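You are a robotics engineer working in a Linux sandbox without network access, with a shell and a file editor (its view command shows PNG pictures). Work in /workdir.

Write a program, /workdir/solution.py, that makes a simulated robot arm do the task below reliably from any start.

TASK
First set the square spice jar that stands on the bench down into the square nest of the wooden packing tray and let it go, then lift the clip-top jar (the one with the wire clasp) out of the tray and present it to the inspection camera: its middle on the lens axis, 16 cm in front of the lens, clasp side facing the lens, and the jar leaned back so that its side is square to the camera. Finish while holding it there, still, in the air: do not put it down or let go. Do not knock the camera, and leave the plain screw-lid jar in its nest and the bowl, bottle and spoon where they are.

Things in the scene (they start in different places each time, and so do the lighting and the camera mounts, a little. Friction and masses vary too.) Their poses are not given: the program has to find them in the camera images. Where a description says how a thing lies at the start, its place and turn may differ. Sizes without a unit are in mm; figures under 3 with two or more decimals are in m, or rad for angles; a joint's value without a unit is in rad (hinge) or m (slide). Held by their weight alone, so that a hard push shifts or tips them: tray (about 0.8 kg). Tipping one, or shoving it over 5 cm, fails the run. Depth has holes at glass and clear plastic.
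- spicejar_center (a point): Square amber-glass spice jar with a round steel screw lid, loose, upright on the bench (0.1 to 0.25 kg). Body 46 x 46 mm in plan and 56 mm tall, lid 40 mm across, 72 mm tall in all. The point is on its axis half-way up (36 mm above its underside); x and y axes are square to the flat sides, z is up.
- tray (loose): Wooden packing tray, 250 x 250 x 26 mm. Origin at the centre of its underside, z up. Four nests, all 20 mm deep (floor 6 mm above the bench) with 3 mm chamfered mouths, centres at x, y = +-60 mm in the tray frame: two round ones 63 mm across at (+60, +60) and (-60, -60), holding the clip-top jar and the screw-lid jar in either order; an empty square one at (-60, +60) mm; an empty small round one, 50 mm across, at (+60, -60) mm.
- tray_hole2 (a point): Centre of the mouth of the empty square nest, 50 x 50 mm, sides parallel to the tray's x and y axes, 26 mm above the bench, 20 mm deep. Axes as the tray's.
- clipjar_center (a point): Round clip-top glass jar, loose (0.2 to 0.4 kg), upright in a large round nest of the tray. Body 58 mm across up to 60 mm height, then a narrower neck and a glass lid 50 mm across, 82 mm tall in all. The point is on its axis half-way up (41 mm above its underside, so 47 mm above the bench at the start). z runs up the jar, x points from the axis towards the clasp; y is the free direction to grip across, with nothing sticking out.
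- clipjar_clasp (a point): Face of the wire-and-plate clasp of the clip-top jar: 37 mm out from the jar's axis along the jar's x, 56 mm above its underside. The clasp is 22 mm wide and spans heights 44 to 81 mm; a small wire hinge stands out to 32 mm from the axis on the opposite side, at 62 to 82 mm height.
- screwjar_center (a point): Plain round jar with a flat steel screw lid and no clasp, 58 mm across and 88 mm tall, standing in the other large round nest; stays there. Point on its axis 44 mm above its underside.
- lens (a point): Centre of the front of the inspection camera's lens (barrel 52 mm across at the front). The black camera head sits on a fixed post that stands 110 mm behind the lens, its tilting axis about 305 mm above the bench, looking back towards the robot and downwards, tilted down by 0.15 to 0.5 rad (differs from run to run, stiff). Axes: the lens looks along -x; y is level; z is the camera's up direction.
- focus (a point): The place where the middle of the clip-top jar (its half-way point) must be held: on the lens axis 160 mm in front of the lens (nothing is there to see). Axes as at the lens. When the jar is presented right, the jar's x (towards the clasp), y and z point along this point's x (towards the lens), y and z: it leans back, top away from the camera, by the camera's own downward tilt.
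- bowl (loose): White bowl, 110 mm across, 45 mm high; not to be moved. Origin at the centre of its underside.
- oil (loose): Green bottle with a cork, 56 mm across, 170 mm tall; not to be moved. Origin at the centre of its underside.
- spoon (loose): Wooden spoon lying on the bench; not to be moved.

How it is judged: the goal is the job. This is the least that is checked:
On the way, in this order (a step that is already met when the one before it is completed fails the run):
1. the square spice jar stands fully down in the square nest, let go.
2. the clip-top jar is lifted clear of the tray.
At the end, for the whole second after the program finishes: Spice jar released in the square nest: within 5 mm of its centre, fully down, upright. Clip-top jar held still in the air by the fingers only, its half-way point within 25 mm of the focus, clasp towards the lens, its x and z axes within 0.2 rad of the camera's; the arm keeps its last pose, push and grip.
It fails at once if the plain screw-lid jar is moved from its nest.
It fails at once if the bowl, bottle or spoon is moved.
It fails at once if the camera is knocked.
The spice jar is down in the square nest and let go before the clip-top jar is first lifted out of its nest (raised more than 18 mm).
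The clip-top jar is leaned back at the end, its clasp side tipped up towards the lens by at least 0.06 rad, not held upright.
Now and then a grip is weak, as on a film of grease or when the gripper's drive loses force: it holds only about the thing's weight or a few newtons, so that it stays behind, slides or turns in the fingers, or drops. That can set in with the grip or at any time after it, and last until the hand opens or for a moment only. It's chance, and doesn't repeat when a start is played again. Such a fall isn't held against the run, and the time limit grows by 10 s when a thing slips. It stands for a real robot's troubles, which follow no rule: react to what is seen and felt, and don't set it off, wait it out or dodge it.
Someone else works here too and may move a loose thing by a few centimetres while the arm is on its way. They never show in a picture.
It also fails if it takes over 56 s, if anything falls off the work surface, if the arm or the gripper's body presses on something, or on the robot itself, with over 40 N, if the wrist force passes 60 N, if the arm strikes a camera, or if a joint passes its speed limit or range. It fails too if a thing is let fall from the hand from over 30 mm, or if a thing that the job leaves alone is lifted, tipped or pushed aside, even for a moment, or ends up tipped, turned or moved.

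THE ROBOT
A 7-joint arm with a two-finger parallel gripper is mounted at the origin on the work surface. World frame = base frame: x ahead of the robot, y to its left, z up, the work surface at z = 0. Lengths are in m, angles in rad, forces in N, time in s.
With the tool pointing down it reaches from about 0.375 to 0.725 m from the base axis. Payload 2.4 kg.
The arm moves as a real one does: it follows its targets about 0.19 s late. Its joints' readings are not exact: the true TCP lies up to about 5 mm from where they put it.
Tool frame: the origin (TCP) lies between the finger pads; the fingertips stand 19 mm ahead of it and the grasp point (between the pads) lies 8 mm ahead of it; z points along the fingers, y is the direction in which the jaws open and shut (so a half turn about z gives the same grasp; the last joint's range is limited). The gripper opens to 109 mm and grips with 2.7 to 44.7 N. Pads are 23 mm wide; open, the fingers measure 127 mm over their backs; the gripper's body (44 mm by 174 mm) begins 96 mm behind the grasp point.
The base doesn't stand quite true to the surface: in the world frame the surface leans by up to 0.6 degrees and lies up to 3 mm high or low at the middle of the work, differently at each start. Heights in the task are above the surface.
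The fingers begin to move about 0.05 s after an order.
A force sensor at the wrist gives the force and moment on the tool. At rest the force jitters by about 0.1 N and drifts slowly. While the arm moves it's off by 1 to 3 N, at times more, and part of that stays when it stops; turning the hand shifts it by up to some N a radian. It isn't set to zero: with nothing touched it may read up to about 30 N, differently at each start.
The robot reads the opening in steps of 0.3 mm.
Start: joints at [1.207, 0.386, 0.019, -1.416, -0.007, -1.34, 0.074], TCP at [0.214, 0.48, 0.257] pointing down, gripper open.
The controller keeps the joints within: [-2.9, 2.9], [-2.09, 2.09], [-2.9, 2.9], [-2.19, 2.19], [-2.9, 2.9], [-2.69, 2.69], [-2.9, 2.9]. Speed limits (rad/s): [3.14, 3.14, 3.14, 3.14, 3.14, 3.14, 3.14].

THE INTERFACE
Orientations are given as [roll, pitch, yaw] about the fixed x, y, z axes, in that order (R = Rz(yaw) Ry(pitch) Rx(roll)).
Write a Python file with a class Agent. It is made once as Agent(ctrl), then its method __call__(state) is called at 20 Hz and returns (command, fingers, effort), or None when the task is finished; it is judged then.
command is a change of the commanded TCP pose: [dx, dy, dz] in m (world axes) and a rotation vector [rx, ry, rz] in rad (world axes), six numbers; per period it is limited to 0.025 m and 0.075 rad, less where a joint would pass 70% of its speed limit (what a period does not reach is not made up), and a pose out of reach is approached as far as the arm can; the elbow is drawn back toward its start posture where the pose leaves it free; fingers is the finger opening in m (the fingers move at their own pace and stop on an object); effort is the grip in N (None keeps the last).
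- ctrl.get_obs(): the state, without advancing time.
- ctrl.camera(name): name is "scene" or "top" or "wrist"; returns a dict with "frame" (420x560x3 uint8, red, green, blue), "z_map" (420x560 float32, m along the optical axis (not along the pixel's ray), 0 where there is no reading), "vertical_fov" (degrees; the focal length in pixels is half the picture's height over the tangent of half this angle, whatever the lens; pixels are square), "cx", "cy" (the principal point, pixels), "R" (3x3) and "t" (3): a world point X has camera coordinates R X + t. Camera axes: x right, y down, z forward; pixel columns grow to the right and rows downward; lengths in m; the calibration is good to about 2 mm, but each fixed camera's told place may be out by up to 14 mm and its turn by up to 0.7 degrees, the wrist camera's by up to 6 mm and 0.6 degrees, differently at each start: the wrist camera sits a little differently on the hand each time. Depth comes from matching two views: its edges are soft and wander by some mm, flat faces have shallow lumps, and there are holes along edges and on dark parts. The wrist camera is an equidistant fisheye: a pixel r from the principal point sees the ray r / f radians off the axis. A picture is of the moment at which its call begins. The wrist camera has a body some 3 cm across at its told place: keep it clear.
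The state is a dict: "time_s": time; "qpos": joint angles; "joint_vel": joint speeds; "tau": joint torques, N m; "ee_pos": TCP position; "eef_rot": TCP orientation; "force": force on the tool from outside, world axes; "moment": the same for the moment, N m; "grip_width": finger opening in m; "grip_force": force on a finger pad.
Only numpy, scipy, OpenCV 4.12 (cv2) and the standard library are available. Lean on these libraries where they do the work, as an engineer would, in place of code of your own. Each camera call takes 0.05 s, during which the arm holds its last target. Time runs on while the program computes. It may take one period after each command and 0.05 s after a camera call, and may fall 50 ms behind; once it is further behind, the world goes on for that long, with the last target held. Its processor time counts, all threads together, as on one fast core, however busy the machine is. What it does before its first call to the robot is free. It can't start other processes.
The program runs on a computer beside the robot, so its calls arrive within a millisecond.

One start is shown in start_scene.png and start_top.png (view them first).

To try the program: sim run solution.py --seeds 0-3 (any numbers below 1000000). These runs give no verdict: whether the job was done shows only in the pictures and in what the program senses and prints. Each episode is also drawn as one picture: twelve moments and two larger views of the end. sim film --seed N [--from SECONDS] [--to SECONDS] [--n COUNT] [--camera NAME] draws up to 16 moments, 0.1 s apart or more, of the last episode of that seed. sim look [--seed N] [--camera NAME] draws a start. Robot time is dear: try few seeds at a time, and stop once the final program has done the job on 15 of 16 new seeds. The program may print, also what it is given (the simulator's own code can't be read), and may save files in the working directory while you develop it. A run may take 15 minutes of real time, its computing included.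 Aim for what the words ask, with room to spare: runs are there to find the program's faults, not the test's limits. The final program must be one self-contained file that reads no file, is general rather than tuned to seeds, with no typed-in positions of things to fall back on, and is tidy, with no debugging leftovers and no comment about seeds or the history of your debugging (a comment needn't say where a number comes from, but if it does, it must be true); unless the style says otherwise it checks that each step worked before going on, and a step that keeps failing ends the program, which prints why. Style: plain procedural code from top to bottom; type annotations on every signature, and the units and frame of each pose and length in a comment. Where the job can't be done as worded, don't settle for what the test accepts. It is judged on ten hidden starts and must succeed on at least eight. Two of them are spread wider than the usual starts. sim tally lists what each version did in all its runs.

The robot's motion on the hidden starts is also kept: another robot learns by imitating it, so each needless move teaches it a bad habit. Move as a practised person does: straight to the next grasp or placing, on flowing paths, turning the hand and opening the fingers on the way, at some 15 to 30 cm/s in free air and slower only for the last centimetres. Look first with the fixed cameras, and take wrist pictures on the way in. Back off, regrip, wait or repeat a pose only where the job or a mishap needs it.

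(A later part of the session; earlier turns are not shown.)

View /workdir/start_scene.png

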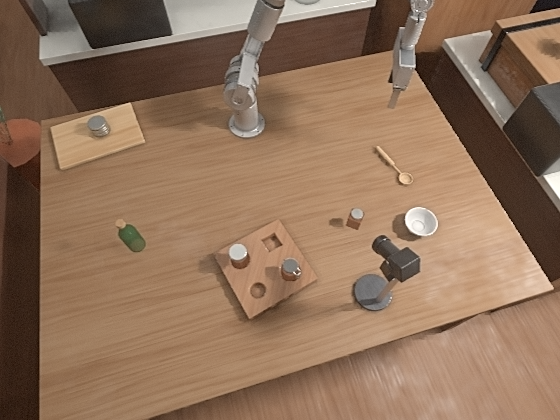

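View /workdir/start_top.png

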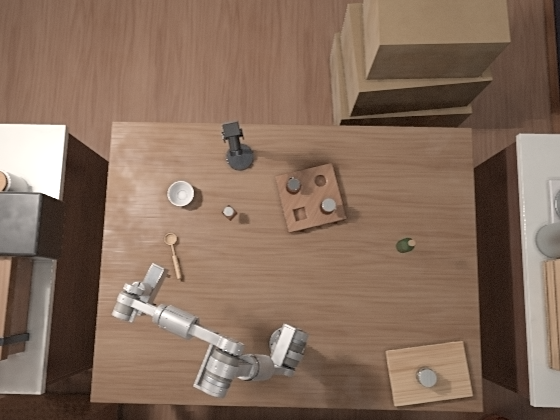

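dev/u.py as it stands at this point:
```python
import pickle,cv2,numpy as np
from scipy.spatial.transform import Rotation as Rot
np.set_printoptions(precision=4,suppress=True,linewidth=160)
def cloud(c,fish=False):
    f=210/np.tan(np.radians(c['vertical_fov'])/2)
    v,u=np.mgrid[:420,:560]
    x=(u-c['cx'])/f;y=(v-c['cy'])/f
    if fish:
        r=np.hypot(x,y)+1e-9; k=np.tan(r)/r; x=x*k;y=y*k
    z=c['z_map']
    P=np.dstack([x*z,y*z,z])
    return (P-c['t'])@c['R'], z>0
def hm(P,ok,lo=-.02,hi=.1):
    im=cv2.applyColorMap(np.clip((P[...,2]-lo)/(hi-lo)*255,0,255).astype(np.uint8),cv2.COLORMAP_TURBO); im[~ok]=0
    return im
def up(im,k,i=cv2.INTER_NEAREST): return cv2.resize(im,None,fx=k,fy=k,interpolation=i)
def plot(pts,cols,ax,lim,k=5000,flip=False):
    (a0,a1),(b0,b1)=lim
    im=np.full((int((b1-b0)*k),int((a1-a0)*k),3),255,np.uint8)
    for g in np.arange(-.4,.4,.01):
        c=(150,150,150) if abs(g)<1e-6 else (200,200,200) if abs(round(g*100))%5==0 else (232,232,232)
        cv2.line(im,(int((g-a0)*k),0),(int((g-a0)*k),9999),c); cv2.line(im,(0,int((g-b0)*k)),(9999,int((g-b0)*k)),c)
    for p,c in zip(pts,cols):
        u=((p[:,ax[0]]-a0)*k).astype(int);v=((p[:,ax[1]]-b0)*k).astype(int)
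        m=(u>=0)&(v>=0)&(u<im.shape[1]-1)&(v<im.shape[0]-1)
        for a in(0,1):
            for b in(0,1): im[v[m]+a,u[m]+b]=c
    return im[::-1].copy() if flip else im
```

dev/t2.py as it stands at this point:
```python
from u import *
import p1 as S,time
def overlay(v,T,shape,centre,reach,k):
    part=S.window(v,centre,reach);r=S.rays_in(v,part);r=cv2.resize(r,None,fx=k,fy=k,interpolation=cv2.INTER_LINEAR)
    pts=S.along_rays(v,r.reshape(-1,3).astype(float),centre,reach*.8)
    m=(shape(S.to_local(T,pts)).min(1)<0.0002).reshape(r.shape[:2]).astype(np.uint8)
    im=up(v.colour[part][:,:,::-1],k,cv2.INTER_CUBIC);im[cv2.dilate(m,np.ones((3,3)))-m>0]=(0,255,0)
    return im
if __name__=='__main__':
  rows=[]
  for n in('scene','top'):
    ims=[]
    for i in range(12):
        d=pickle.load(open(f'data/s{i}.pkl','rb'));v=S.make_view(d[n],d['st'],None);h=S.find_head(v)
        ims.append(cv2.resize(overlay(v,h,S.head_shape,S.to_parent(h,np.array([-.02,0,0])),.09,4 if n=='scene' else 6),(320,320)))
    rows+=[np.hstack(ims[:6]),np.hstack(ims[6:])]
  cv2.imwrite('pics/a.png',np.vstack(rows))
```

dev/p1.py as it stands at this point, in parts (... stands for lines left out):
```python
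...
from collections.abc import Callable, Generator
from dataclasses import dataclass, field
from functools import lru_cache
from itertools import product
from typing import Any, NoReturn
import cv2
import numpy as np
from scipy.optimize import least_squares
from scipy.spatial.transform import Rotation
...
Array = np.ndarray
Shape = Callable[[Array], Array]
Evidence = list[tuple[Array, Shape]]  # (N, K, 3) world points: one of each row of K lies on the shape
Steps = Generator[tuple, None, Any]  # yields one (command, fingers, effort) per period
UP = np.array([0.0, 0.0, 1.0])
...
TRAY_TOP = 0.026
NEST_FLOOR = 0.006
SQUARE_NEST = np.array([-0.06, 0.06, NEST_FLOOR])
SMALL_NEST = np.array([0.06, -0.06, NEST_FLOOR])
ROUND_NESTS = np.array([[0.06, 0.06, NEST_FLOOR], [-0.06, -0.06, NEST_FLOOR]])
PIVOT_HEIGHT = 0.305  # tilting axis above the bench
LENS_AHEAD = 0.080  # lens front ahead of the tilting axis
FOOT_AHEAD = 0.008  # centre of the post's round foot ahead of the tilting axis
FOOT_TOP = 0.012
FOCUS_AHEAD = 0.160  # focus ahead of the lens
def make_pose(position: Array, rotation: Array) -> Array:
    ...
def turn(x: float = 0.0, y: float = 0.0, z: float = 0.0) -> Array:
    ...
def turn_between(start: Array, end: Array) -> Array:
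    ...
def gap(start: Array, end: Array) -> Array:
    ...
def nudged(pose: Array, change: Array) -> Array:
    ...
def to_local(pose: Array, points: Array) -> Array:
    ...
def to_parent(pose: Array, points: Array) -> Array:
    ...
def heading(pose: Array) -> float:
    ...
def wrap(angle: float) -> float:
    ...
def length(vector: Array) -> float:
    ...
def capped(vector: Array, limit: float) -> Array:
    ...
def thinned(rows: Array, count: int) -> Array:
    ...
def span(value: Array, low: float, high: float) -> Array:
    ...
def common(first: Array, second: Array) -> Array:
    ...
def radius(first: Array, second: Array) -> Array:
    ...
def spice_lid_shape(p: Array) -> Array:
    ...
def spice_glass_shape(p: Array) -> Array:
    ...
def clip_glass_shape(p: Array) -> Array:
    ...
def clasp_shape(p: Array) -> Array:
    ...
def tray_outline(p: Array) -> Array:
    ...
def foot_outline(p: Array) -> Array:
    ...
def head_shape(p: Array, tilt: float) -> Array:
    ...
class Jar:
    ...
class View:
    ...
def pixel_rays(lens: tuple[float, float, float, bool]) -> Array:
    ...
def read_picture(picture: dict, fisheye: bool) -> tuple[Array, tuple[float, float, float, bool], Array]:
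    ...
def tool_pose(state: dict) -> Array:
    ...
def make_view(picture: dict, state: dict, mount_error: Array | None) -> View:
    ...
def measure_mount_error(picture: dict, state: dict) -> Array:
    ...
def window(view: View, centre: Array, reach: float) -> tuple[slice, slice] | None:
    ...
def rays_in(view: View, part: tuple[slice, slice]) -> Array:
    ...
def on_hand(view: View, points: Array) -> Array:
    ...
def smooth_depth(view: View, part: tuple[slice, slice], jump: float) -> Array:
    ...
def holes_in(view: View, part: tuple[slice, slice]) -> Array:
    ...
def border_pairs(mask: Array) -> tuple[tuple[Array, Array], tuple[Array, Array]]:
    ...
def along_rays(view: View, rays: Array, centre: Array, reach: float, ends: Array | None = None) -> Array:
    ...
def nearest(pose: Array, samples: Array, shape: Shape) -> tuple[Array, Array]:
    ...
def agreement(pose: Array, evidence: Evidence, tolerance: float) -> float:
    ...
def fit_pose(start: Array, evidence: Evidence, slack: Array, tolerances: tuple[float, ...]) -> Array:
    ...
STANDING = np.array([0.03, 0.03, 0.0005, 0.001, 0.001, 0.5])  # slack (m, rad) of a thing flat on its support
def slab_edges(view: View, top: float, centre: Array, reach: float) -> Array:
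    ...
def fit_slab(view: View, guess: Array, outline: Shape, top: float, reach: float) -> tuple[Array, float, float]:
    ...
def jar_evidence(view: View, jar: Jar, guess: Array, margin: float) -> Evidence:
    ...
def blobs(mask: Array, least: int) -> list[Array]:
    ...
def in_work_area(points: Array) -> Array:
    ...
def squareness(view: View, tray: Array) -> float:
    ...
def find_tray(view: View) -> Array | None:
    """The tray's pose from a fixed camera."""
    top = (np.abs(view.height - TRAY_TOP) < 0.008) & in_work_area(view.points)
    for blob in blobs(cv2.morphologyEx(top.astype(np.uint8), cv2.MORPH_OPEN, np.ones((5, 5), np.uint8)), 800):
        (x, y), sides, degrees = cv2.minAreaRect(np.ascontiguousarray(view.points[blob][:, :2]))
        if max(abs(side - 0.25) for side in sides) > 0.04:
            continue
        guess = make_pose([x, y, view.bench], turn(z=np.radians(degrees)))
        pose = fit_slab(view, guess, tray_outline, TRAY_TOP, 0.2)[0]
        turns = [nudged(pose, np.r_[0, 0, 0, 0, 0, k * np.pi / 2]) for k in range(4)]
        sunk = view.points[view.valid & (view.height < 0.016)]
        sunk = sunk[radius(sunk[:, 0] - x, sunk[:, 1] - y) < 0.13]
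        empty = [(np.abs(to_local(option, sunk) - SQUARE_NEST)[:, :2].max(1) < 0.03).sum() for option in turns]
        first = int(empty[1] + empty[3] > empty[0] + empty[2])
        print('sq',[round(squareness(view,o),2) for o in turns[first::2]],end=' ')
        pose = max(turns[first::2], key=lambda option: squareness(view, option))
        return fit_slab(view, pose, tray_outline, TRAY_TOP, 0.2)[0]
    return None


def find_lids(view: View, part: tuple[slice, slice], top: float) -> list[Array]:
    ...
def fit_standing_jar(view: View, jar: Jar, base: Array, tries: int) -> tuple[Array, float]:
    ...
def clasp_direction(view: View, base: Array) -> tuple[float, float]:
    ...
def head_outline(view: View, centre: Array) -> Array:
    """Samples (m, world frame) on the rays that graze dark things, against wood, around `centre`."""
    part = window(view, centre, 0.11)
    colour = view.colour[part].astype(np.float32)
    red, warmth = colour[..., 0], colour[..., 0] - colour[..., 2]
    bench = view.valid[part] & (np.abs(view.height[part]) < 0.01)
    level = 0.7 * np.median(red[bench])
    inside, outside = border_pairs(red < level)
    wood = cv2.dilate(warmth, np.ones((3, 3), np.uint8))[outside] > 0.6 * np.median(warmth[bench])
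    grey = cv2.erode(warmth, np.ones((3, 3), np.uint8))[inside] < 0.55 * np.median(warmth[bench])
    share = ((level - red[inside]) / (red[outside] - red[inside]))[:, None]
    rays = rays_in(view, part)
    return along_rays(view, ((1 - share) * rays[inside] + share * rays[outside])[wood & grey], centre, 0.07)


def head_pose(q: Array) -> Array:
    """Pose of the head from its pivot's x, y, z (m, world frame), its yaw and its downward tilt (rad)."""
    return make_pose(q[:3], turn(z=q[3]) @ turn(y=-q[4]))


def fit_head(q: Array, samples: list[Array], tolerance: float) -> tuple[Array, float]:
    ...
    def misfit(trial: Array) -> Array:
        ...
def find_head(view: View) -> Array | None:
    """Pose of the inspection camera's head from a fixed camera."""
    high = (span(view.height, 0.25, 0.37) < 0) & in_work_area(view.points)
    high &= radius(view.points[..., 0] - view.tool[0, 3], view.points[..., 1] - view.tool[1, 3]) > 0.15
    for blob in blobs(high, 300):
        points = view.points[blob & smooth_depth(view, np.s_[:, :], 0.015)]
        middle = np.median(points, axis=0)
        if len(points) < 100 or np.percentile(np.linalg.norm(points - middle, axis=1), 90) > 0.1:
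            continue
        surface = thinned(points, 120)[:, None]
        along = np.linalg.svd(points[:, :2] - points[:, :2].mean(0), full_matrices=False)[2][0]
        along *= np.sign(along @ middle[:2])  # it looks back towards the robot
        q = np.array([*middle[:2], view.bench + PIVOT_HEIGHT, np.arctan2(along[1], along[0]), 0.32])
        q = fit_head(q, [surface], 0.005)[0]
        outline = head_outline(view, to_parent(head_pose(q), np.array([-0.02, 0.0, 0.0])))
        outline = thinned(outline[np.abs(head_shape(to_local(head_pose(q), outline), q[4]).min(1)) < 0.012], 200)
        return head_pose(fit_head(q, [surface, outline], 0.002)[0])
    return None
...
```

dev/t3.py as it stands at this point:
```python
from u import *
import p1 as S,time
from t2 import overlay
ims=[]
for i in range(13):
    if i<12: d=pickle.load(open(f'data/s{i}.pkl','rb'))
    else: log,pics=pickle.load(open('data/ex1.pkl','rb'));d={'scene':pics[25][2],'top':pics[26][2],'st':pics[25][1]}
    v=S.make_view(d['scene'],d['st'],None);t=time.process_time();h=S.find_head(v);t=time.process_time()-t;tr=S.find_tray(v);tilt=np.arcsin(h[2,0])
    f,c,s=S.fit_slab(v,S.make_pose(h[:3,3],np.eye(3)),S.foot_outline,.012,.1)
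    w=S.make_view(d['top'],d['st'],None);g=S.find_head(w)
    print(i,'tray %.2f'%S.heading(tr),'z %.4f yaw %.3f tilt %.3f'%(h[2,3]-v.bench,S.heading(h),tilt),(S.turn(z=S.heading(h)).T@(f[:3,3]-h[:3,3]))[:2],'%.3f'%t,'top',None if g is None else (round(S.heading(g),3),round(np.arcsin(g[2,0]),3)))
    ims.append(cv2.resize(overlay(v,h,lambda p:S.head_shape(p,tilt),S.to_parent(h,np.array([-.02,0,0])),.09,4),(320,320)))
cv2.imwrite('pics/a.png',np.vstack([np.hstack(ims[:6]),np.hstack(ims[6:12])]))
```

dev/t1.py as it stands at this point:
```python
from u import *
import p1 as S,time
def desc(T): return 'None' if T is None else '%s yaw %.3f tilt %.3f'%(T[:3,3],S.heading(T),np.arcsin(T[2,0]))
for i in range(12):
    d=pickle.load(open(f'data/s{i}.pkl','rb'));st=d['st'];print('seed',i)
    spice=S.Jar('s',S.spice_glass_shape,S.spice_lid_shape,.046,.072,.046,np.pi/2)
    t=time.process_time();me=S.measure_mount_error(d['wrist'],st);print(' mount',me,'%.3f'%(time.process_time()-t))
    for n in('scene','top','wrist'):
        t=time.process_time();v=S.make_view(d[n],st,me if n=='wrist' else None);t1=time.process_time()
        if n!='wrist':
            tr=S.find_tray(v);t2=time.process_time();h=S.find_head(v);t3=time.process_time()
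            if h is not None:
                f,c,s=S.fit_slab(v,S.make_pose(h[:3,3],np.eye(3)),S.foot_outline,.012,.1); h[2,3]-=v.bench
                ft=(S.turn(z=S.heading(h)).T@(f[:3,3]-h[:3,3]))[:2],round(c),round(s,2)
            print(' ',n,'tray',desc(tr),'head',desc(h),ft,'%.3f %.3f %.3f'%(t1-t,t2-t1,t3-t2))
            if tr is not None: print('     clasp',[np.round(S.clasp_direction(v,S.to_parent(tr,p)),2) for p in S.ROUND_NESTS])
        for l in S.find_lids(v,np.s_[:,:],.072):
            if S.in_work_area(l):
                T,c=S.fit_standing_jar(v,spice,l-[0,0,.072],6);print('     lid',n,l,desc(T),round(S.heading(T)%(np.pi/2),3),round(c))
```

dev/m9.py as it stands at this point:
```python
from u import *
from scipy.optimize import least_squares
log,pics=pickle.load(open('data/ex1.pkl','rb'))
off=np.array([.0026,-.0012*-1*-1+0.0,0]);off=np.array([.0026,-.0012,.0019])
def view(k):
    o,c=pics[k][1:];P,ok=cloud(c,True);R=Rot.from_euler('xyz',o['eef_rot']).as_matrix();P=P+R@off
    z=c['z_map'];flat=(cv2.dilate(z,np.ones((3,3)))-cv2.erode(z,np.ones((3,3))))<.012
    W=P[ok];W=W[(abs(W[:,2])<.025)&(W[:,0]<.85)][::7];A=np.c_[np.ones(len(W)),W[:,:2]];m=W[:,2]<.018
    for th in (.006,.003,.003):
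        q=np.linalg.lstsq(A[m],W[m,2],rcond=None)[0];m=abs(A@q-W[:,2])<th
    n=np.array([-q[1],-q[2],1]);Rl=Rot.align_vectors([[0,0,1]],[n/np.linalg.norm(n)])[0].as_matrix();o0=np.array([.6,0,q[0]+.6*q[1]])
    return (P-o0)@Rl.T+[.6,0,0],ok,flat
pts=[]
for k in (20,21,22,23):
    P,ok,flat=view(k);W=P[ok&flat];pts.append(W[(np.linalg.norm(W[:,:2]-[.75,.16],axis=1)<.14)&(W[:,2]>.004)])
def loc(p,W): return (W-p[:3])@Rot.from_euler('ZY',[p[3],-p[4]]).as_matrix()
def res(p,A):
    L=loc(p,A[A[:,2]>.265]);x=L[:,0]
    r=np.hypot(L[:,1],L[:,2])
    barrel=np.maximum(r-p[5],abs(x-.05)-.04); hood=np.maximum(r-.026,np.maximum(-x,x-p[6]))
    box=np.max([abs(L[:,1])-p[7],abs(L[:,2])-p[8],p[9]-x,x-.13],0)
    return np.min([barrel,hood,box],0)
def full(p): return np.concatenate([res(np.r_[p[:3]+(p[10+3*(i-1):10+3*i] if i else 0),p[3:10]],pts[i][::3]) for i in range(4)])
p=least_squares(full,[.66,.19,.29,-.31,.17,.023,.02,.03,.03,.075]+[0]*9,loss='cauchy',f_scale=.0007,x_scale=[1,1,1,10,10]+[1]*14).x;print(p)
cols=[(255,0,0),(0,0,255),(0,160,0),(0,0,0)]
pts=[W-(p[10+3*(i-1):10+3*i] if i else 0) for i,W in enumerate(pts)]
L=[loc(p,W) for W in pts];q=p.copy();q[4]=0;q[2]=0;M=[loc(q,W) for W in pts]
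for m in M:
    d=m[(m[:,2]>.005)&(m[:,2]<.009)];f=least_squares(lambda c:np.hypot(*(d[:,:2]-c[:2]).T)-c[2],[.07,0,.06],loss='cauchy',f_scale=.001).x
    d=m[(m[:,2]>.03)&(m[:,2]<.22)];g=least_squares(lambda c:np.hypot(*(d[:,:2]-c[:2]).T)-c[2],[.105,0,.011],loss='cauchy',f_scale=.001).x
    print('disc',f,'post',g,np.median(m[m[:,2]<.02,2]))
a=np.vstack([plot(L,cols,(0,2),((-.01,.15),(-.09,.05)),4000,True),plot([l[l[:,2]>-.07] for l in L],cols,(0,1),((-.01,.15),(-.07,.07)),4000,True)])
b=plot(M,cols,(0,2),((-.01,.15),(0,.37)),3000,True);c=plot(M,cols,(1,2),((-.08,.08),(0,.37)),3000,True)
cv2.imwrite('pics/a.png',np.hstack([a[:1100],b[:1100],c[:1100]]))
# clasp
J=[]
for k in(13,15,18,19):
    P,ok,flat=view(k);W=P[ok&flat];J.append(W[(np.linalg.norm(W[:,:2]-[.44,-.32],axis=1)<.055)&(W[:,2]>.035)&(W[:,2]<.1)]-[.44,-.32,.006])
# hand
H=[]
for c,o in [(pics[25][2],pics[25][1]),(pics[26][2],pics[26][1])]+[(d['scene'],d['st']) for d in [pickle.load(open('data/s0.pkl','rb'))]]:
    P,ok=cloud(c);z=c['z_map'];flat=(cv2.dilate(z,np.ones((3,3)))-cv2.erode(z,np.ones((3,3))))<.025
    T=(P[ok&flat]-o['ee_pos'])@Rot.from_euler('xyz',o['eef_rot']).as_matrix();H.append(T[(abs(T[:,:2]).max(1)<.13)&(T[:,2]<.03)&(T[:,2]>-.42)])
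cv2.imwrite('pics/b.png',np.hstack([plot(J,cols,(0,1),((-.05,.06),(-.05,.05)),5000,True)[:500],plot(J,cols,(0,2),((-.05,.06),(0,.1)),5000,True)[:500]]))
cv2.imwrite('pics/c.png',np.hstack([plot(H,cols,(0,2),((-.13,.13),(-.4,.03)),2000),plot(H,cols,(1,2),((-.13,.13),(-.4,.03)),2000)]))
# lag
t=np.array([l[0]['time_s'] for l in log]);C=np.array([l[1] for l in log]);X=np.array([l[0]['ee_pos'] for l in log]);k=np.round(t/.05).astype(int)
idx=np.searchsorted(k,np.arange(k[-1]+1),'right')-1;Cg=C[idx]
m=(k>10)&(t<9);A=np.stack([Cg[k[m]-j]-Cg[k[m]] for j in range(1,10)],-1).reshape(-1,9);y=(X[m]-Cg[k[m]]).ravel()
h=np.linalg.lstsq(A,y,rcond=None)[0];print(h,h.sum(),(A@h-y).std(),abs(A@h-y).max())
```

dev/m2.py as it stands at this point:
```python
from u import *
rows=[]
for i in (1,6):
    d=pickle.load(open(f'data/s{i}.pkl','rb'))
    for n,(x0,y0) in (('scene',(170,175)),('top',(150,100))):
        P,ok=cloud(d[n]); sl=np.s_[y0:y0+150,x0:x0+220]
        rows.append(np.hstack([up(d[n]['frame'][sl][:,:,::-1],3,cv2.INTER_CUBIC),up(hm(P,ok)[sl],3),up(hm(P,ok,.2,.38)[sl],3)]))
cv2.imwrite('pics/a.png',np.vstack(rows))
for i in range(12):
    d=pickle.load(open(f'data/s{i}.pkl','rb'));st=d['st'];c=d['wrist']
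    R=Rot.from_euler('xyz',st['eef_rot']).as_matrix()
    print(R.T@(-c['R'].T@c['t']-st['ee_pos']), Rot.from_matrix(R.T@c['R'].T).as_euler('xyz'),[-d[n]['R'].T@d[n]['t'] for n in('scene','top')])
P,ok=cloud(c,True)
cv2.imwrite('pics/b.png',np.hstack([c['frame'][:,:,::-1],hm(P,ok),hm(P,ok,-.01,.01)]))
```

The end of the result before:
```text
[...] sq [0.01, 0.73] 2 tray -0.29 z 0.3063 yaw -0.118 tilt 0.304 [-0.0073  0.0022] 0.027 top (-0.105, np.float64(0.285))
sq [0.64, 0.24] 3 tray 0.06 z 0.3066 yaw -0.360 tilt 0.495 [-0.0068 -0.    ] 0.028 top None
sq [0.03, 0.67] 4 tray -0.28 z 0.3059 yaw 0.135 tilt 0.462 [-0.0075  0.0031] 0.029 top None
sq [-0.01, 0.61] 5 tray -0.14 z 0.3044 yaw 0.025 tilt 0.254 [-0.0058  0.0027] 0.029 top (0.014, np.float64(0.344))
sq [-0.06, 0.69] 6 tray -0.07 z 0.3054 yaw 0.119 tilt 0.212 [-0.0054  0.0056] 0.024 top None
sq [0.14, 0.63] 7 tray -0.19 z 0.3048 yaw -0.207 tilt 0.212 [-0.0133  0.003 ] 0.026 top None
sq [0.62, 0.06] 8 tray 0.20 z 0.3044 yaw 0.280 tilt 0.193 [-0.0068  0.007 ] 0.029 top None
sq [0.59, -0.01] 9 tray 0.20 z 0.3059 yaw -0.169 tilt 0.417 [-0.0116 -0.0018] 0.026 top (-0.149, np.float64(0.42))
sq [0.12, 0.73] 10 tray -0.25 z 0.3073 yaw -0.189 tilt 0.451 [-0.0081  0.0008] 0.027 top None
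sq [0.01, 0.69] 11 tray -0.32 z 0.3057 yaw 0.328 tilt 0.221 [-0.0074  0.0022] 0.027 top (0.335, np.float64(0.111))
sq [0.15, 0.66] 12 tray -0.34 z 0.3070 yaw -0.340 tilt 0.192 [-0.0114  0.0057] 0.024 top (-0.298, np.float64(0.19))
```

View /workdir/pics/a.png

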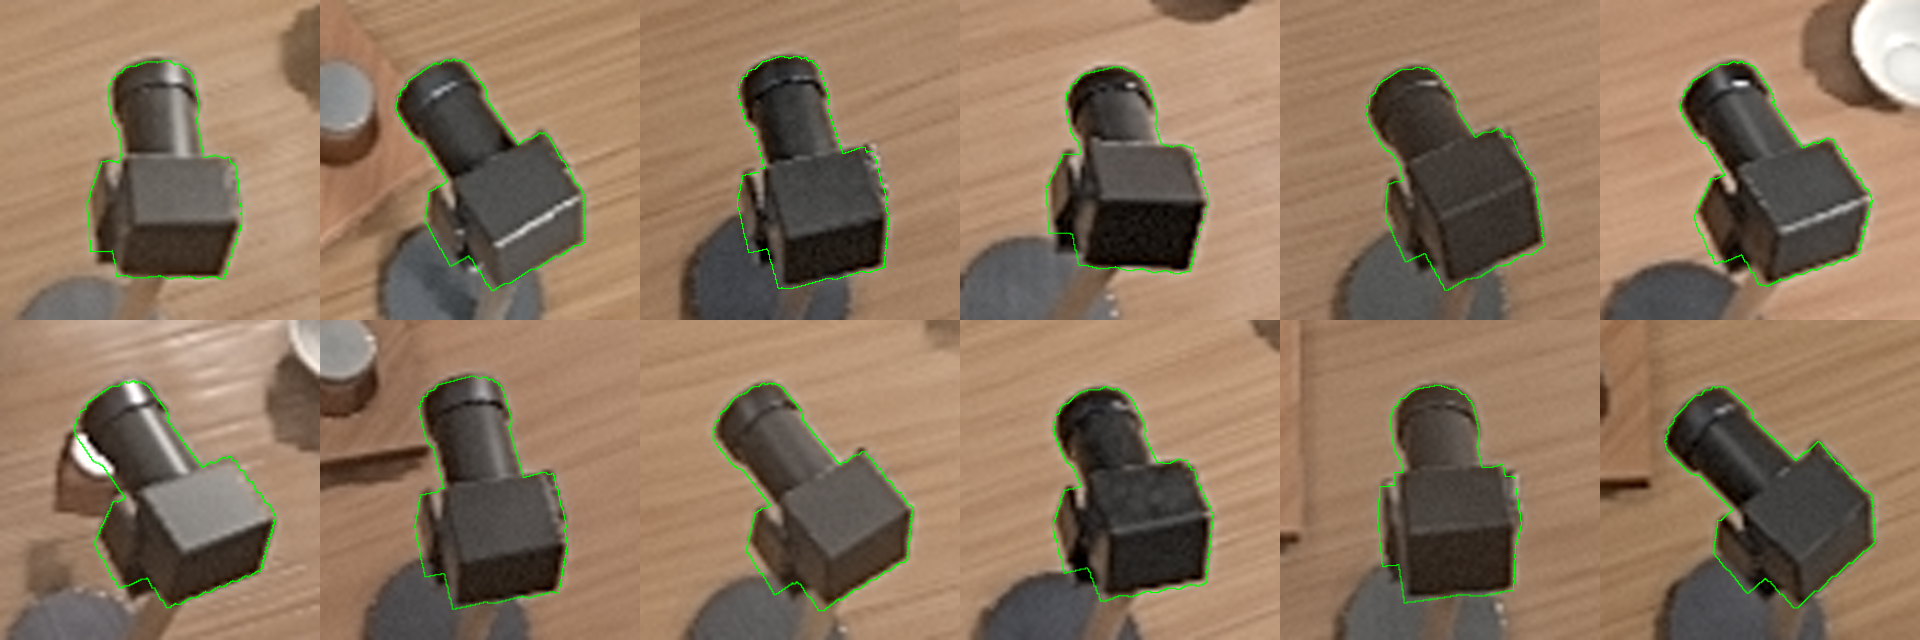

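```bash
cd /workdir; python3 - <<'E'
s=open('dev/p1.py').read()
a=s.index("    level = 0.7 * np.median");b=s.index('def head_pose')
s=s[:a]+'''    woodiness = np.minimum(red / (0.7 * np.median(red[bench])), warmth / (0.35 * np.median(warmth[bench])))
    inside, outside = border_pairs(woodiness < 1)
    grey = cv2.erode(warmth, np.ones((3, 3), np.uint8))[inside] < 0.55 * np.median(warmth[bench])
    share = ((1 - woodiness[inside]) / (woodiness[outside] - woodiness[inside]))[:, None]
    rays = rays_in(view, part)
    return along_rays(view, ((1 - share) * rays[inside] + share * rays[outside])[grey], centre, 0.07)


'''+s[b:]
s=s.replace("        print('sq',[round(squareness(view,o),2) for o in turns[first::2]],end=' ')\n","")
s=s.replace("fit_head(q, [surface, outline], 0.002)","fit_head(q, [surface[::2], outline], 0.0015)")
open('dev/p1.py','w').write(s)
s=open('dev/t3.py').read()
s=s.replace("g=S.find_head(w)","""
    hp=w.points[(abs(w.height-.32)<.04)&(S.radius(w.points[...,0]-h[0,3],w.points[...,1]-h[1,3])<.14)]
    q=np.r_[np.mean(hp,0)[:2]+.012*h[:2,0],w.bench+.305,S.heading(h),tilt]
    o=S.head_outline(w,q[:3]-.02*h[:3,0])
    from scipy.optimize import least_squares
    for tol in(.005,.002):
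        f_=lambda x:S.head_shape(S.to_local(S.head_pose(np.r_[x[:2],q[2],x[2],q[4]]),o),q[4]).min(1)
        q[[0,1,3]]=least_squares(f_,q[[0,1,3]],loss='cauchy',f_scale=tol,x_scale=[1,1,15]).x
    g=S.head_pose(q);ims2.append(cv2.resize(overlay(w,g,lambda p:S.head_shape(p,tilt),S.to_parent(g,np.array([-.02,0,0])),.09,6),(320,320)))""").replace("ims=[]","ims=[];ims2=[]").replace("np.hstack(ims[6:12])]","np.hstack(ims[6:12]),np.hstack(ims2[:6]),np.hstack(ims2[6:12])]")
open('dev/t3.py','w').write(s)
E
python3 dev/t3.py
cat > dev/t4.py <<'E'
from u import *
import p1 as S,time
from t2 import overlay
def desc(T): return 'None' if T is None else '%s yaw %.3f tilt %.3f'%(T[:3,3],S.heading(T),np.arcsin(T[2,0]))
log,pics=pickle.load(open('data/ex1.pkl','rb'));d=pickle.load(open('data/s0.pkl','rb'))
me=S.measure_mount_error(d['wrist'],d['st']);sv=S.make_view(d['scene'],d['st'],None);tr=S.find_tray(sv)
spice=S.Jar('s',S.spice_glass_shape,S.spice_lid_shape,.046,.072,.046,np.pi/2)
clip=S.Jar('c',S.clip_glass_shape,S.clasp_shape,.058,.082,.05,2*np.pi);ims=[]
for k,(n,o,c) in enumerate(pics[:25]):
    t=time.perf_counter();v=S.make_view(c,o,me);t1=time.perf_counter();print(k,'bench %.4f t %.3f'%(v.bench,t1-t))
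    part=S.window(v,np.array([.39,.31,.06]),.09)
    for l in (S.find_lids(v,part,.072) if part else []):
        T,c_=S.fit_standing_jar(v,spice,l-[0,0,.072],6);print('     lid',l,desc(T),round(c_),'%.3f'%(time.perf_counter()-t1))
        if k in(4,6,8): ims.append(cv2.resize(overlay(v,T,lambda p:np.minimum(spice.glass(p),spice.metal(p)),T[:3,3]+[0,0,.04],.06,4),(480,480)))
    t1=time.perf_counter();T,c_,s=S.fit_slab(v,tr,S.tray_outline,.026,.24)
    if c_>0:
        print('     tray',desc(T),round(c_),round(s,2),'nest',S.to_parent(T,S.SQUARE_NEST),'%.3f'%(time.perf_counter()-t1))
        T2,c_,s=S.fit_slab(v,S.nudged(tr,np.array([.035,-.03,0,0,0,.15])),S.tray_outline,.026,.24);print('        moved',desc(T2),round(c_))
        b=S.to_parent(T,S.ROUND_NESTS[1]);t1=time.perf_counter();a,n_=S.clasp_direction(v,b)
        if n_>0:
            G=S.make_pose(b,S.turn(z=a));ev=S.jar_evidence(v,clip,G,.008);G=S.fit_pose(G,ev,S.STANDING,(.004,.003,.002,.0015))
            print('     clip',round(a,2),round(n_),b,desc(G),[len(e[0]) for e in ev],round(S.agreement(G,ev,.002)),'%.3f'%(time.perf_counter()-t1))
            if k in(12,14,17,18,19): ims.append(cv2.resize(overlay(v,G,lambda p:np.minimum(clip.glass(p),clip.metal(p)),G[:3,3]+[0,0,.04],.06,4),(480,480)))
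    T,c_,s=S.fit_slab(v,S.make_pose([.735,.155,0],np.eye(3)),S.foot_outline,.012,.11)
    if c_>0: print('     foot',desc(T),round(c_),round(s,2))
ims+=[ims[0]*0]*8
cv2.imwrite('pics/b.png',np.vstack([np.hstack(ims[:4]),np.hstack(ims[4:8])]))
E
OMP_NUM_THREADS=1 python3 dev/t4.py
```

View /workdir/pics/a.png

View /workdir/pics/b.png

```text
0 tray -0.35 z 0.3065 yaw -0.339 tilt 0.191 [-0.0102  0.0033] 0.032 top (-0.297, np.float64(0.191))
1 tray 0.32 z 0.3041 yaw 0.160 tilt 0.243 [-0.0091  0.003 ] 0.029 top (0.177, np.float64(0.243))
2 tray -0.29 z 0.3064 yaw -0.116 tilt 0.302 [-0.007   0.0023] 0.026 top (-0.099, np.float64(0.302))
3 tray 0.06 z 0.3062 yaw -0.354 tilt 0.493 [-0.0067  0.0003] 0.028 top (-0.318, np.float64(0.493))
4 tray -0.28 z 0.3058 yaw 0.137 tilt 0.458 [-0.0072  0.0032] 0.025 top (0.074, np.float64(0.458))
5 tray -0.14 z 0.3047 yaw 0.031 tilt 0.245 [-0.0058  0.0031] 0.030 top (0.008, np.float64(0.245))
6 tray -0.07 z 0.3049 yaw 0.096 tilt 0.203 [-0.0067  0.0082] 0.029 top (0.123, np.float64(0.203))
7 tray -0.19 z 0.3046 yaw -0.206 tilt 0.205 [-0.0131  0.0032] 0.030 top (-0.211, np.float64(0.205))
8 tray 0.20 z 0.3042 yaw 0.282 tilt 0.183 [-0.0068  0.0073] 0.030 top (0.34, np.float64(0.183))
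9 tray 0.20 z 0.3063 yaw -0.162 tilt 0.405 [-0.0116 -0.0013] 0.030 top (-0.157, np.float64(0.405))
10 tray -0.25 z 0.3066 yaw -0.170 tilt 0.444 [-0.0076 -0.0012] 0.031 top (-0.169, np.float64(0.444))
11 tray -0.32 z 0.3059 yaw 0.327 tilt 0.222 [-0.0075  0.0024] 0.029 top (0.342, np.float64(0.222))
12 tray -0.34 z 0.3071 yaw -0.331 tilt 0.173 [-0.0117  0.0065] 0.027 top (-0.296, np.float64(0.173))
0 bench 0.0089 t 0.004
     lid [0.3904 0.3078 0.0809] [0.3889 0.3079 0.0089] yaw 1.051 tilt -0.000 191 0.006
     tray [ 0.5167 -0.2754  0.0089] yaw -0.376 tilt 0.000 33 0.93 nest [ 0.483  -0.1975  0.0149] 0.003
        moved [ 0.5564 -0.2912  0.0089] yaw -0.362 tilt 0.000 30
1 bench 0.0088 t 0.003
     lid [0.3897 0.3082 0.0808] [0.3889 0.308  0.009 ] yaw 1.049 tilt -0.000 191 0.004
     tray [ 0.5168 -0.2792  0.0088] yaw -0.335 tilt 0.000 32 0.88 nest [ 0.4798 -0.2029  0.0148] 0.002
        moved [ 0.5552 -0.2926  0.0088] yaw -0.327 tilt 0.000 30
2 bench 0.0086 t 0.003
     lid [0.3896 0.3069 0.0806] [0.3888 0.3081 0.0086] yaw 1.058 tilt -0.000 189 0.005
     tray [ 0.5155 -0.2785  0.0086] yaw -0.370 tilt 0.000 36 0.89 nest [ 0.4812 -0.2008  0.0146] 0.002
        moved [ 0.556  -0.2944  0.0086] yaw -0.374 tilt 0.000 36
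3 bench 0.0082 t 0.003
     lid [0.3878 0.3073 0.0802] [0.3886 0.3085 0.0082] yaw 1.080 tilt -0.000 199 0.005
     tray [ 0.5159 -0.2758  0.0082] yaw -0.329 tilt 0.000 59 0.89 nest [ 0.4785 -0.1997  0.0142] 0.002
        moved [ 0.5165 -0.2755  0.0082] yaw -0.320 tilt 0.000 59
4 bench 0.0079 t 0.003
     lid [0.3889 0.3079 0.0799] [0.3878 0.3093 0.008 ] yaw 1.108 tilt -0.000 210 0.005
     tray [ 0.5167 -0.277   0.0079] yaw -0.332 tilt 0.000 78 0.89 nest [ 0.4796 -0.2007  0.0139] 0.004
        moved [ 0.5176 -0.2764  0.0079] yaw -0.323 tilt 0.000 78
5 bench 0.0076 t 0.003
     lid [0.3861 0.3092 0.0796] [0.3877 0.3094 0.0076] yaw 1.093 tilt -0.000 205 0.006
     tray [ 0.5174 -0.2737  0.0076] yaw -0.307 tilt 0.000 36 0.96 nest [ 0.4784 -0.1984  0.0136] 0.003
        moved [ 0.522  -0.2713  0.0076] yaw -0.273 tilt 0.000 36
     foot [0.7327 0.1683 0.0076] yaw 0.000 tilt 0.000 145 0.96
6 bench 0.0075 t 0.003
     lid [0.3862 0.3085 0.0795] [0.3873 0.3097 0.0075] yaw 1.094 tilt -0.000 208 0.006
     tray [ 0.5183 -0.2723  0.0075] yaw -0.300 tilt 0.000 41 0.96 nest [ 0.4787 -0.1973  0.0135] 0.004
        moved [ 0.5195 -0.2712  0.0075] yaw -0.289 tilt 0.000 41
     foot [0.7327 0.1667 0.0075] yaw -0.000 tilt 0.000 146 0.95
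7 bench 0.0075 t 0.004
     lid [0.3862 0.3095 0.0795] [0.3873 0.3098 0.0075] yaw 1.090 tilt -0.000 211 0.007
     tray [ 0.5191 -0.2729  0.0075] yaw -0.295 tilt 0.000 53 0.96 nest [ 0.4791 -0.198   0.0135] 0.003
        moved [ 0.5199 -0.2722  0.0075] yaw -0.289 tilt 0.000 53
     foot [0.732  0.1674 0.0075] yaw -0.000 tilt 0.000 136 0.95
8 bench 0.0072 t 0.003
     lid [0.3858 0.3097 0.0792] [0.3878 0.3102 0.0073] yaw 1.111 tilt -0.000 214 0.007
     tray [ 0.5149 -0.2739  0.0072] yaw -0.328 tilt 0.000 89 0.96 nest [ 0.4774 -0.1978  0.0132] 0.004
        moved [ 0.5078 -0.2951  0.0072] yaw -0.331 tilt 0.000 76
     foot [0.7325 0.1688 0.0072] yaw -0.000 tilt -0.000 114 0.96
9 bench 0.0067 t 0.003
     lid [0.3861 0.3113 0.0787] [0.3872 0.3101 0.0067] yaw 1.074 tilt 0.000 205 0.006
     tray [ 0.5137 -0.2754  0.0067] yaw -0.330 tilt 0.000 87 0.97 nest [ 0.4764 -0.1992  0.0127] 0.003
        moved [ 0.5073 -0.2953  0.0067] yaw -0.323 tilt 0.000 69
10 bench 0.0060 t 0.003
     lid [0.3847 0.3102 0.078 ] [0.3873 0.3103 0.0061] yaw 1.037 tilt 0.000 200 0.005
     tray [ 0.5134 -0.2759  0.006 ] yaw -0.337 tilt 0.000 220 0.95 nest [ 0.4765 -0.1994  0.012 ] 0.003
        moved [ 0.5134 -0.2759  0.006 ] yaw -0.336 tilt 0.000 220
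11 bench 0.0055 t 0.003
     tray [ 0.513  -0.2758  0.0055] yaw -0.333 tilt 0.000 361 0.9 nest [ 0.4759 -0.1995  0.0115] 0.003
        moved [ 0.513  -0.2758  0.0055] yaw -0.333 tilt 0.000 361
12 bench 0.0050 t 0.003
     tray [ 0.5128 -0.2757  0.005 ] yaw -0.330 tilt 0.000 356 0.89 nest [ 0.4755 -0.1995  0.011 ] 0.003
        moved [ 0.5129 -0.2757  0.005 ] yaw -0.330 tilt 0.000 356
     clip 0.26 371 [ 0.4366 -0.313   0.011 ] [ 0.4363 -0.3131  0.011 ] yaw 0.208 tilt 0.000 [96, 120] 132 0.006
     foot [0.7313 0.1681 0.005 ] yaw -0.000 tilt 0.000 69 0.93
13 bench 0.0048 t 0.003
     tray [ 0.5122 -0.2758  0.0048] yaw -0.330 tilt 0.000 347 0.87 nest [ 0.4749 -0.1996  0.0108] 0.003
        moved [ 0.5122 -0.2758  0.0048] yaw -0.330 tilt 0.000 347
     clip 0.26 538 [ 0.436  -0.3131  0.0108] [ 0.4365 -0.3128  0.0108] yaw 0.199 tilt 0.000 [84, 120] 130 0.006
14 bench 0.0047 t 0.003
     tray [ 0.5123 -0.2756  0.0047] yaw -0.332 tilt 0.000 342 0.86 nest [ 0.4751 -0.1993  0.0107] 0.003
        moved [ 0.5123 -0.2756  0.0047] yaw -0.332 tilt 0.000 342
     clip 0.13 579 [ 0.436  -0.3128  0.0107] [ 0.4362 -0.3132  0.0106] yaw 0.130 tilt 0.000 [89, 120] 149 0.006
15 bench 0.0047 t 0.004
     tray [ 0.5123 -0.2759  0.0047] yaw -0.334 tilt 0.000 331 0.83 nest [ 0.4753 -0.1995  0.0107] 0.003
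        moved [ 0.5125 -0.2757  0.0047] yaw -0.330 tilt 0.000 329
     clip 0.13 571 [ 0.4359 -0.3129  0.0107] [ 0.4359 -0.313   0.0106] yaw 0.108 tilt 0.000 [89, 120] 152 0.007
16 bench 0.0047 t 0.003
     tray [ 0.5123 -0.276   0.0047] yaw -0.328 tilt 0.000 341 0.85 nest [ 0.4748 -0.1999  0.0107] 0.004
        moved [ 0.5124 -0.2759  0.0047] yaw -0.326 tilt 0.000 340
     clip 0.26 559 [ 0.4361 -0.3134  0.0107] [ 0.4364 -0.3129  0.0106] yaw 0.192 tilt -0.000 [94, 120] 141 0.007
17 bench 0.0045 t 0.003
     tray [ 0.5119 -0.2759  0.0045] yaw -0.331 tilt 0.000 339 0.85 nest [ 0.4747 -0.1997  0.0105] 0.003
        moved [ 0.5119 -0.276   0.0045] yaw -0.330 tilt 0.000 339
     clip 0.13 534 [ 0.4357 -0.3132  0.0105] [ 0.4355 -0.3132  0.0104] yaw 0.127 tilt -0.000 [104, 120] 163 0.006
18 bench 0.0043 t 0.003
     tray [ 0.5118 -0.2761  0.0043] yaw -0.334 tilt 0.000 352 0.88 nest [ 0.4748 -0.1998  0.0103] 0.004
        moved [ 0.5106 -0.2767  0.0043] yaw -0.316 tilt 0.000 322
     clip 0.13 448 [ 0.4355 -0.3131  0.0103] [ 0.4356 -0.3132  0.0101] yaw 0.151 tilt -0.000 [110, 120] 165 0.006
19 bench 0.0043 t 0.004
     tray [ 0.512  -0.2762  0.0043] yaw -0.334 tilt 0.000 357 0.89 nest [ 0.475  -0.1998  0.0103] 0.004
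        moved [ 0.5119 -0.2763  0.0043] yaw -0.334 tilt 0.000 356
     clip 0.13 416 [ 0.4356 -0.3132  0.0103] [ 0.4355 -0.3131  0.0102] yaw 0.132 tilt -0.000 [110, 120] 157 0.006
20 bench 0.0045 t 0.003
     lid [0.3847 0.3093 0.0765] [0.3839 0.3069 0.0046] yaw 1.292 tilt -0.000 167 0.004
     tray [ 0.5147 -0.2789  0.0045] yaw -0.319 tilt 0.000 29 0.98 nest [ 0.4765 -0.2031  0.0105] 0.003
        moved [ 0.555  -0.2922  0.0045] yaw -0.315 tilt 0.000 29
     foot [0.7281 0.1675 0.0045] yaw 0.000 tilt -0.000 139 0.93
21 bench 0.0067 t 0.002
     tray [ 0.5183 -0.2767  0.0067] yaw -0.329 tilt 0.000 50 0.92 nest [ 0.4809 -0.2005  0.0127] 0.002
        moved [ 0.5183 -0.2773  0.0067] yaw -0.326 tilt 0.000 50
     foot [0.7317 0.1694 0.0067] yaw -0.000 tilt -0.000 144 0.93
22 bench 0.0053 t 0.002
     tray [ 0.5165 -0.2776  0.0053] yaw -0.331 tilt 0.000 201 0.89 nest [ 0.4793 -0.2014  0.0113] 0.003
        moved [ 0.5142 -0.2792  0.0053] yaw -0.297 tilt 0.000 181
     foot [0.7305 0.1684 0.0053] yaw 0.000 tilt 0.000 134 0.89
23 bench 0.0055 t 0.002
     tray [ 0.5168 -0.2756  0.0055] yaw -0.328 tilt 0.000 349 0.87 nest [ 0.4793 -0.1995  0.0115] 0.003
        moved [ 0.517  -0.2755  0.0055] yaw -0.325 tilt 0.000 349
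     foot [0.7319 0.1705 0.0055] yaw -0.000 tilt 0.000 146 0.88
24 bench 0.0054 t 0.003
     lid [0.3869 0.3127 0.0774] [0.3859 0.3098 0.0055] yaw 1.084 tilt 0.000 177 0.004
     tray [ 0.5151 -0.2756  0.0054] yaw -0.331 tilt 0.000 383 0.96 nest [ 0.4779 -0.1994  0.0114] 0.003
        moved [ 0.5151 -0.2756  0.0054] yaw -0.331 tilt 0.000 383
     foot [0.7309 0.1694 0.0054] yaw -0.000 tilt -0.000 207 0.96
```

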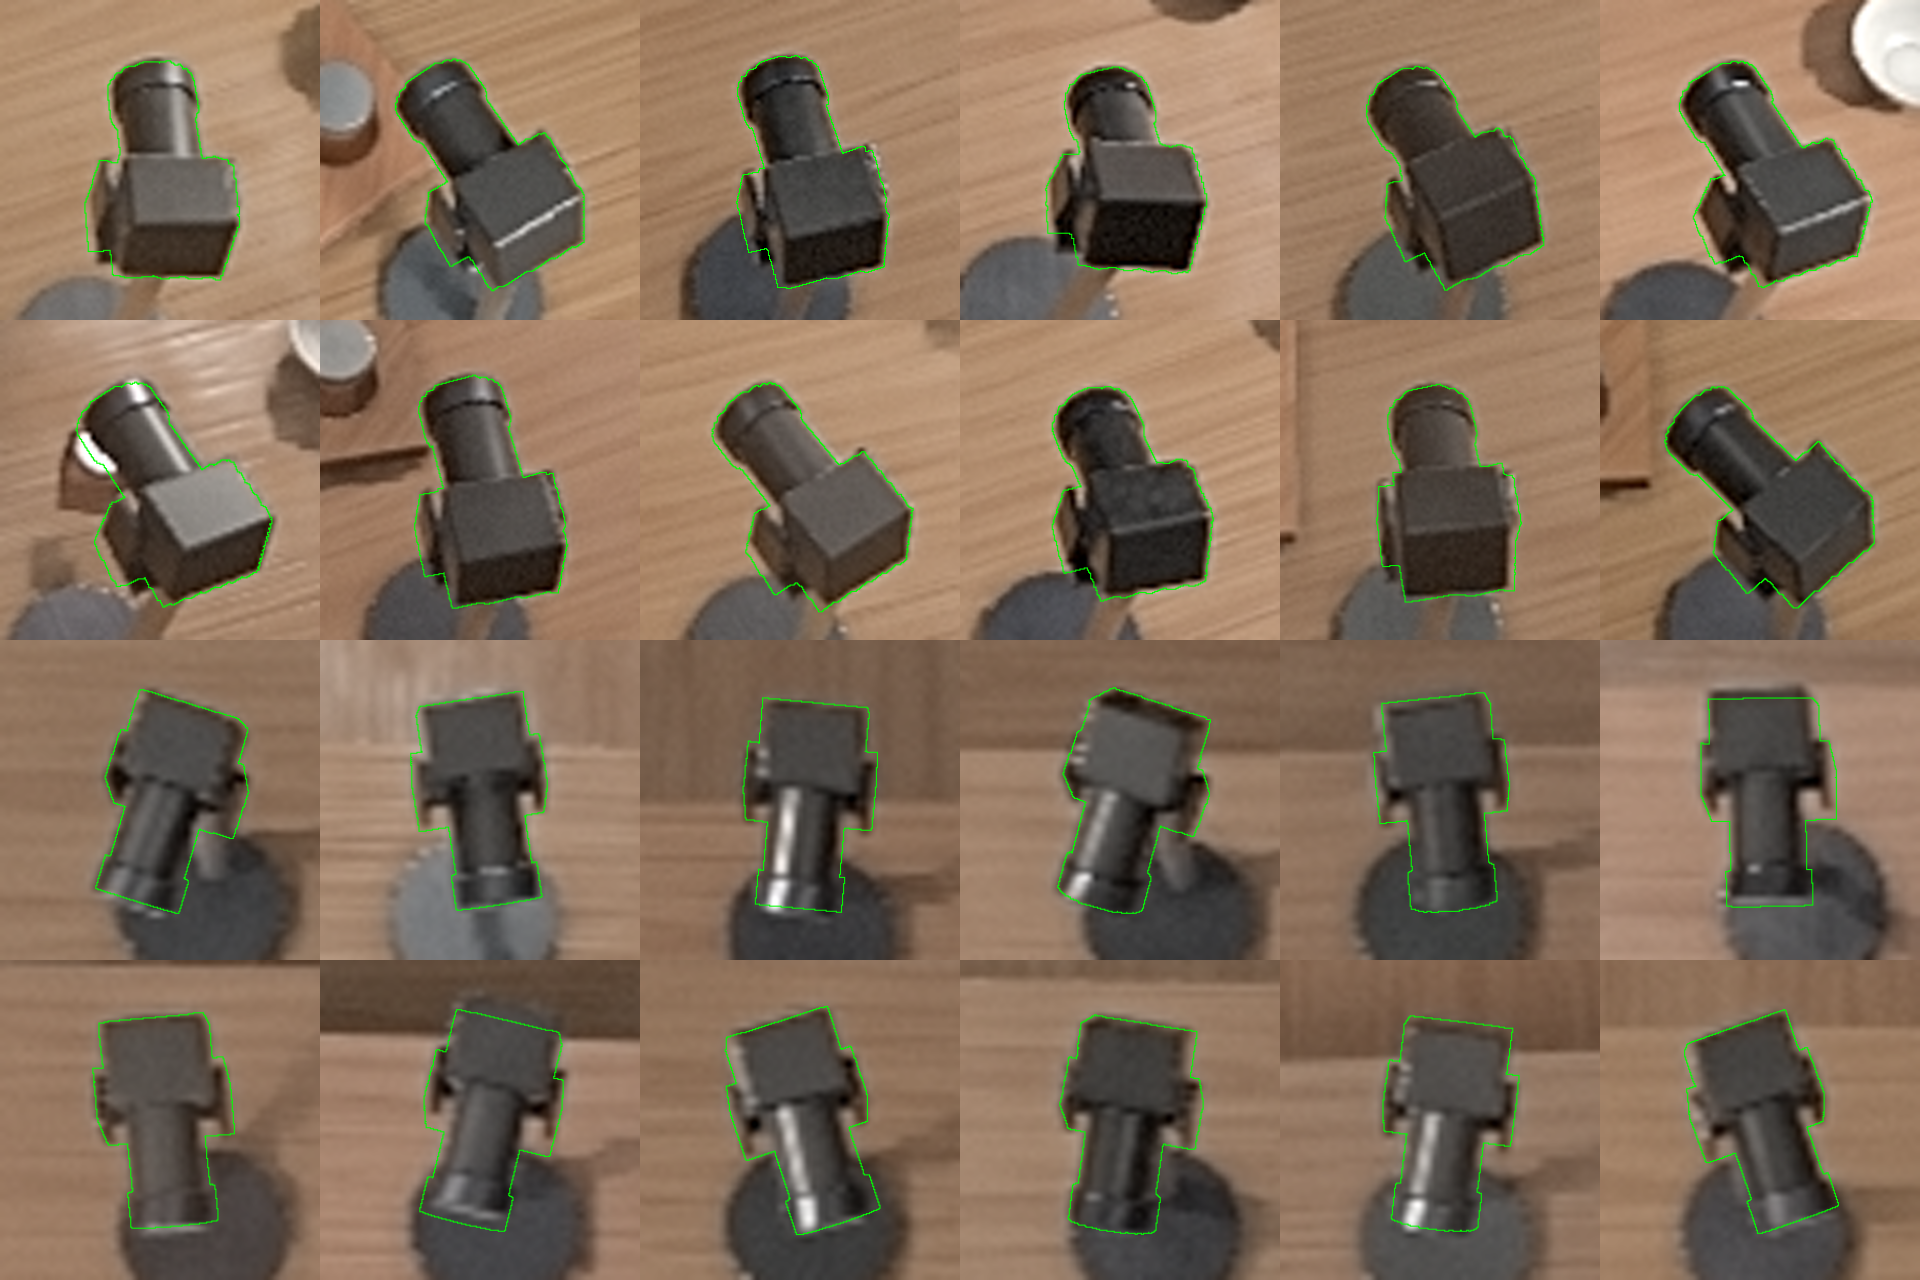

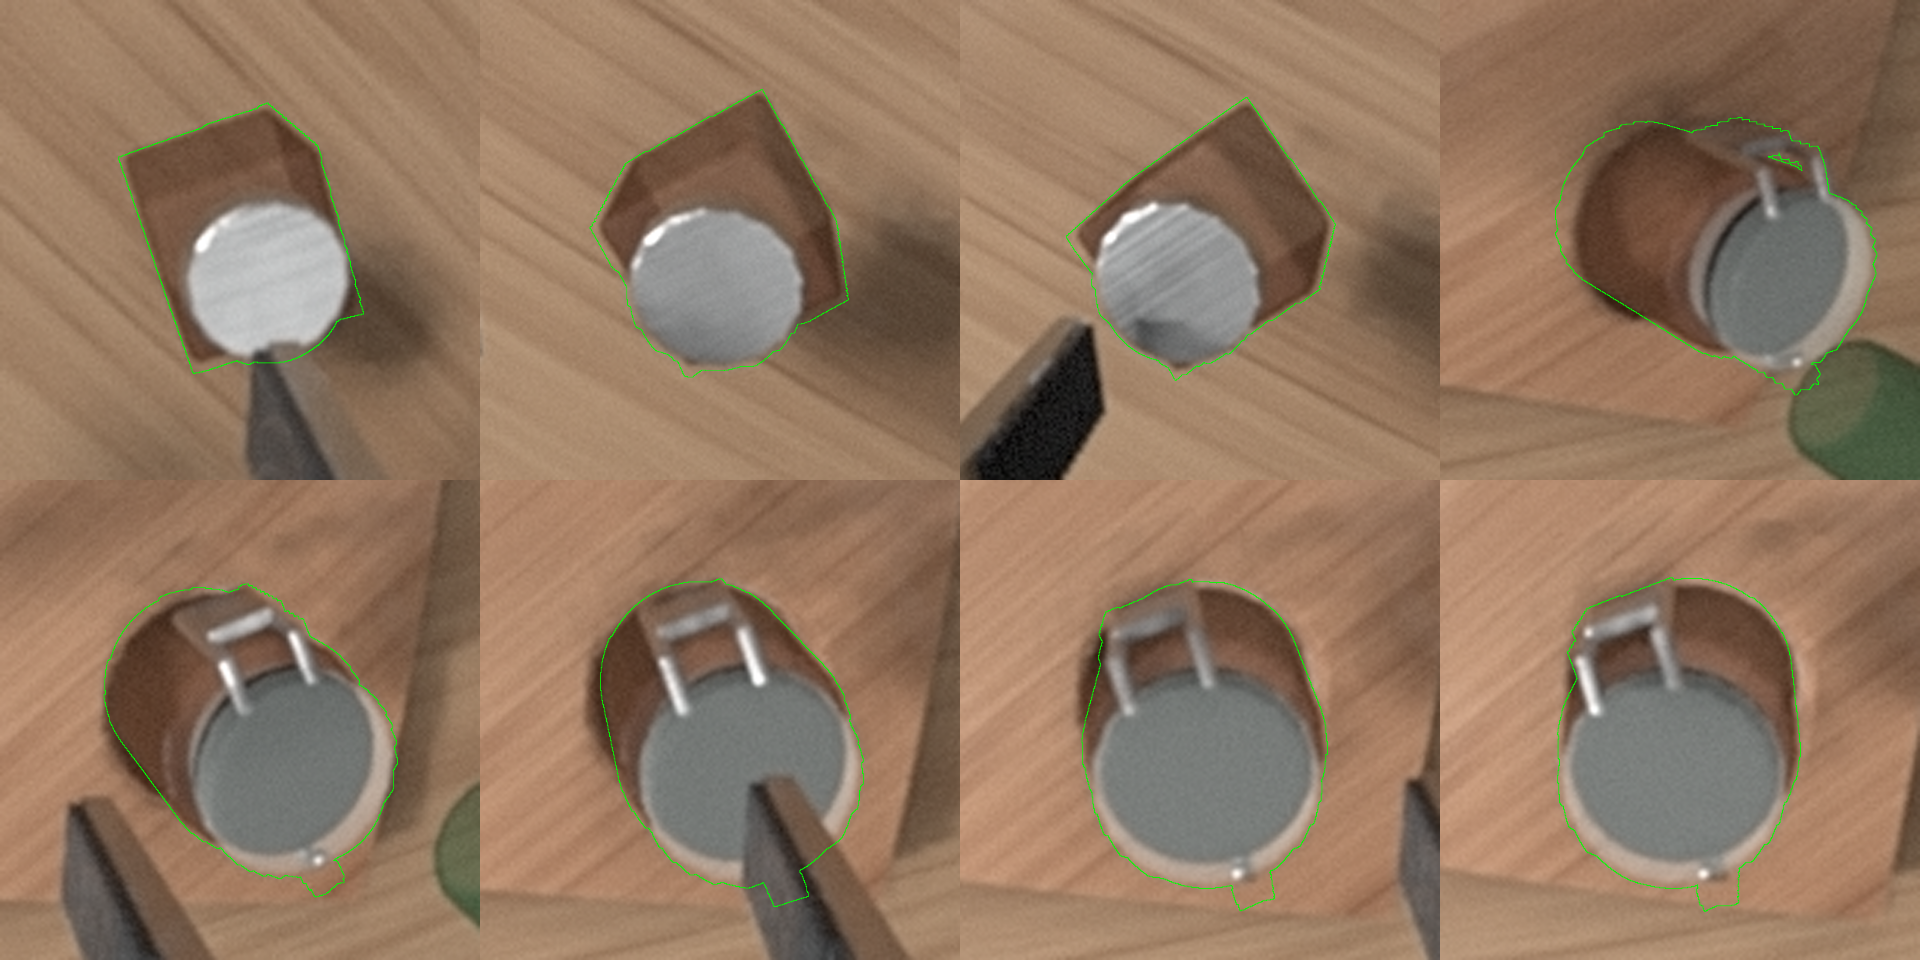

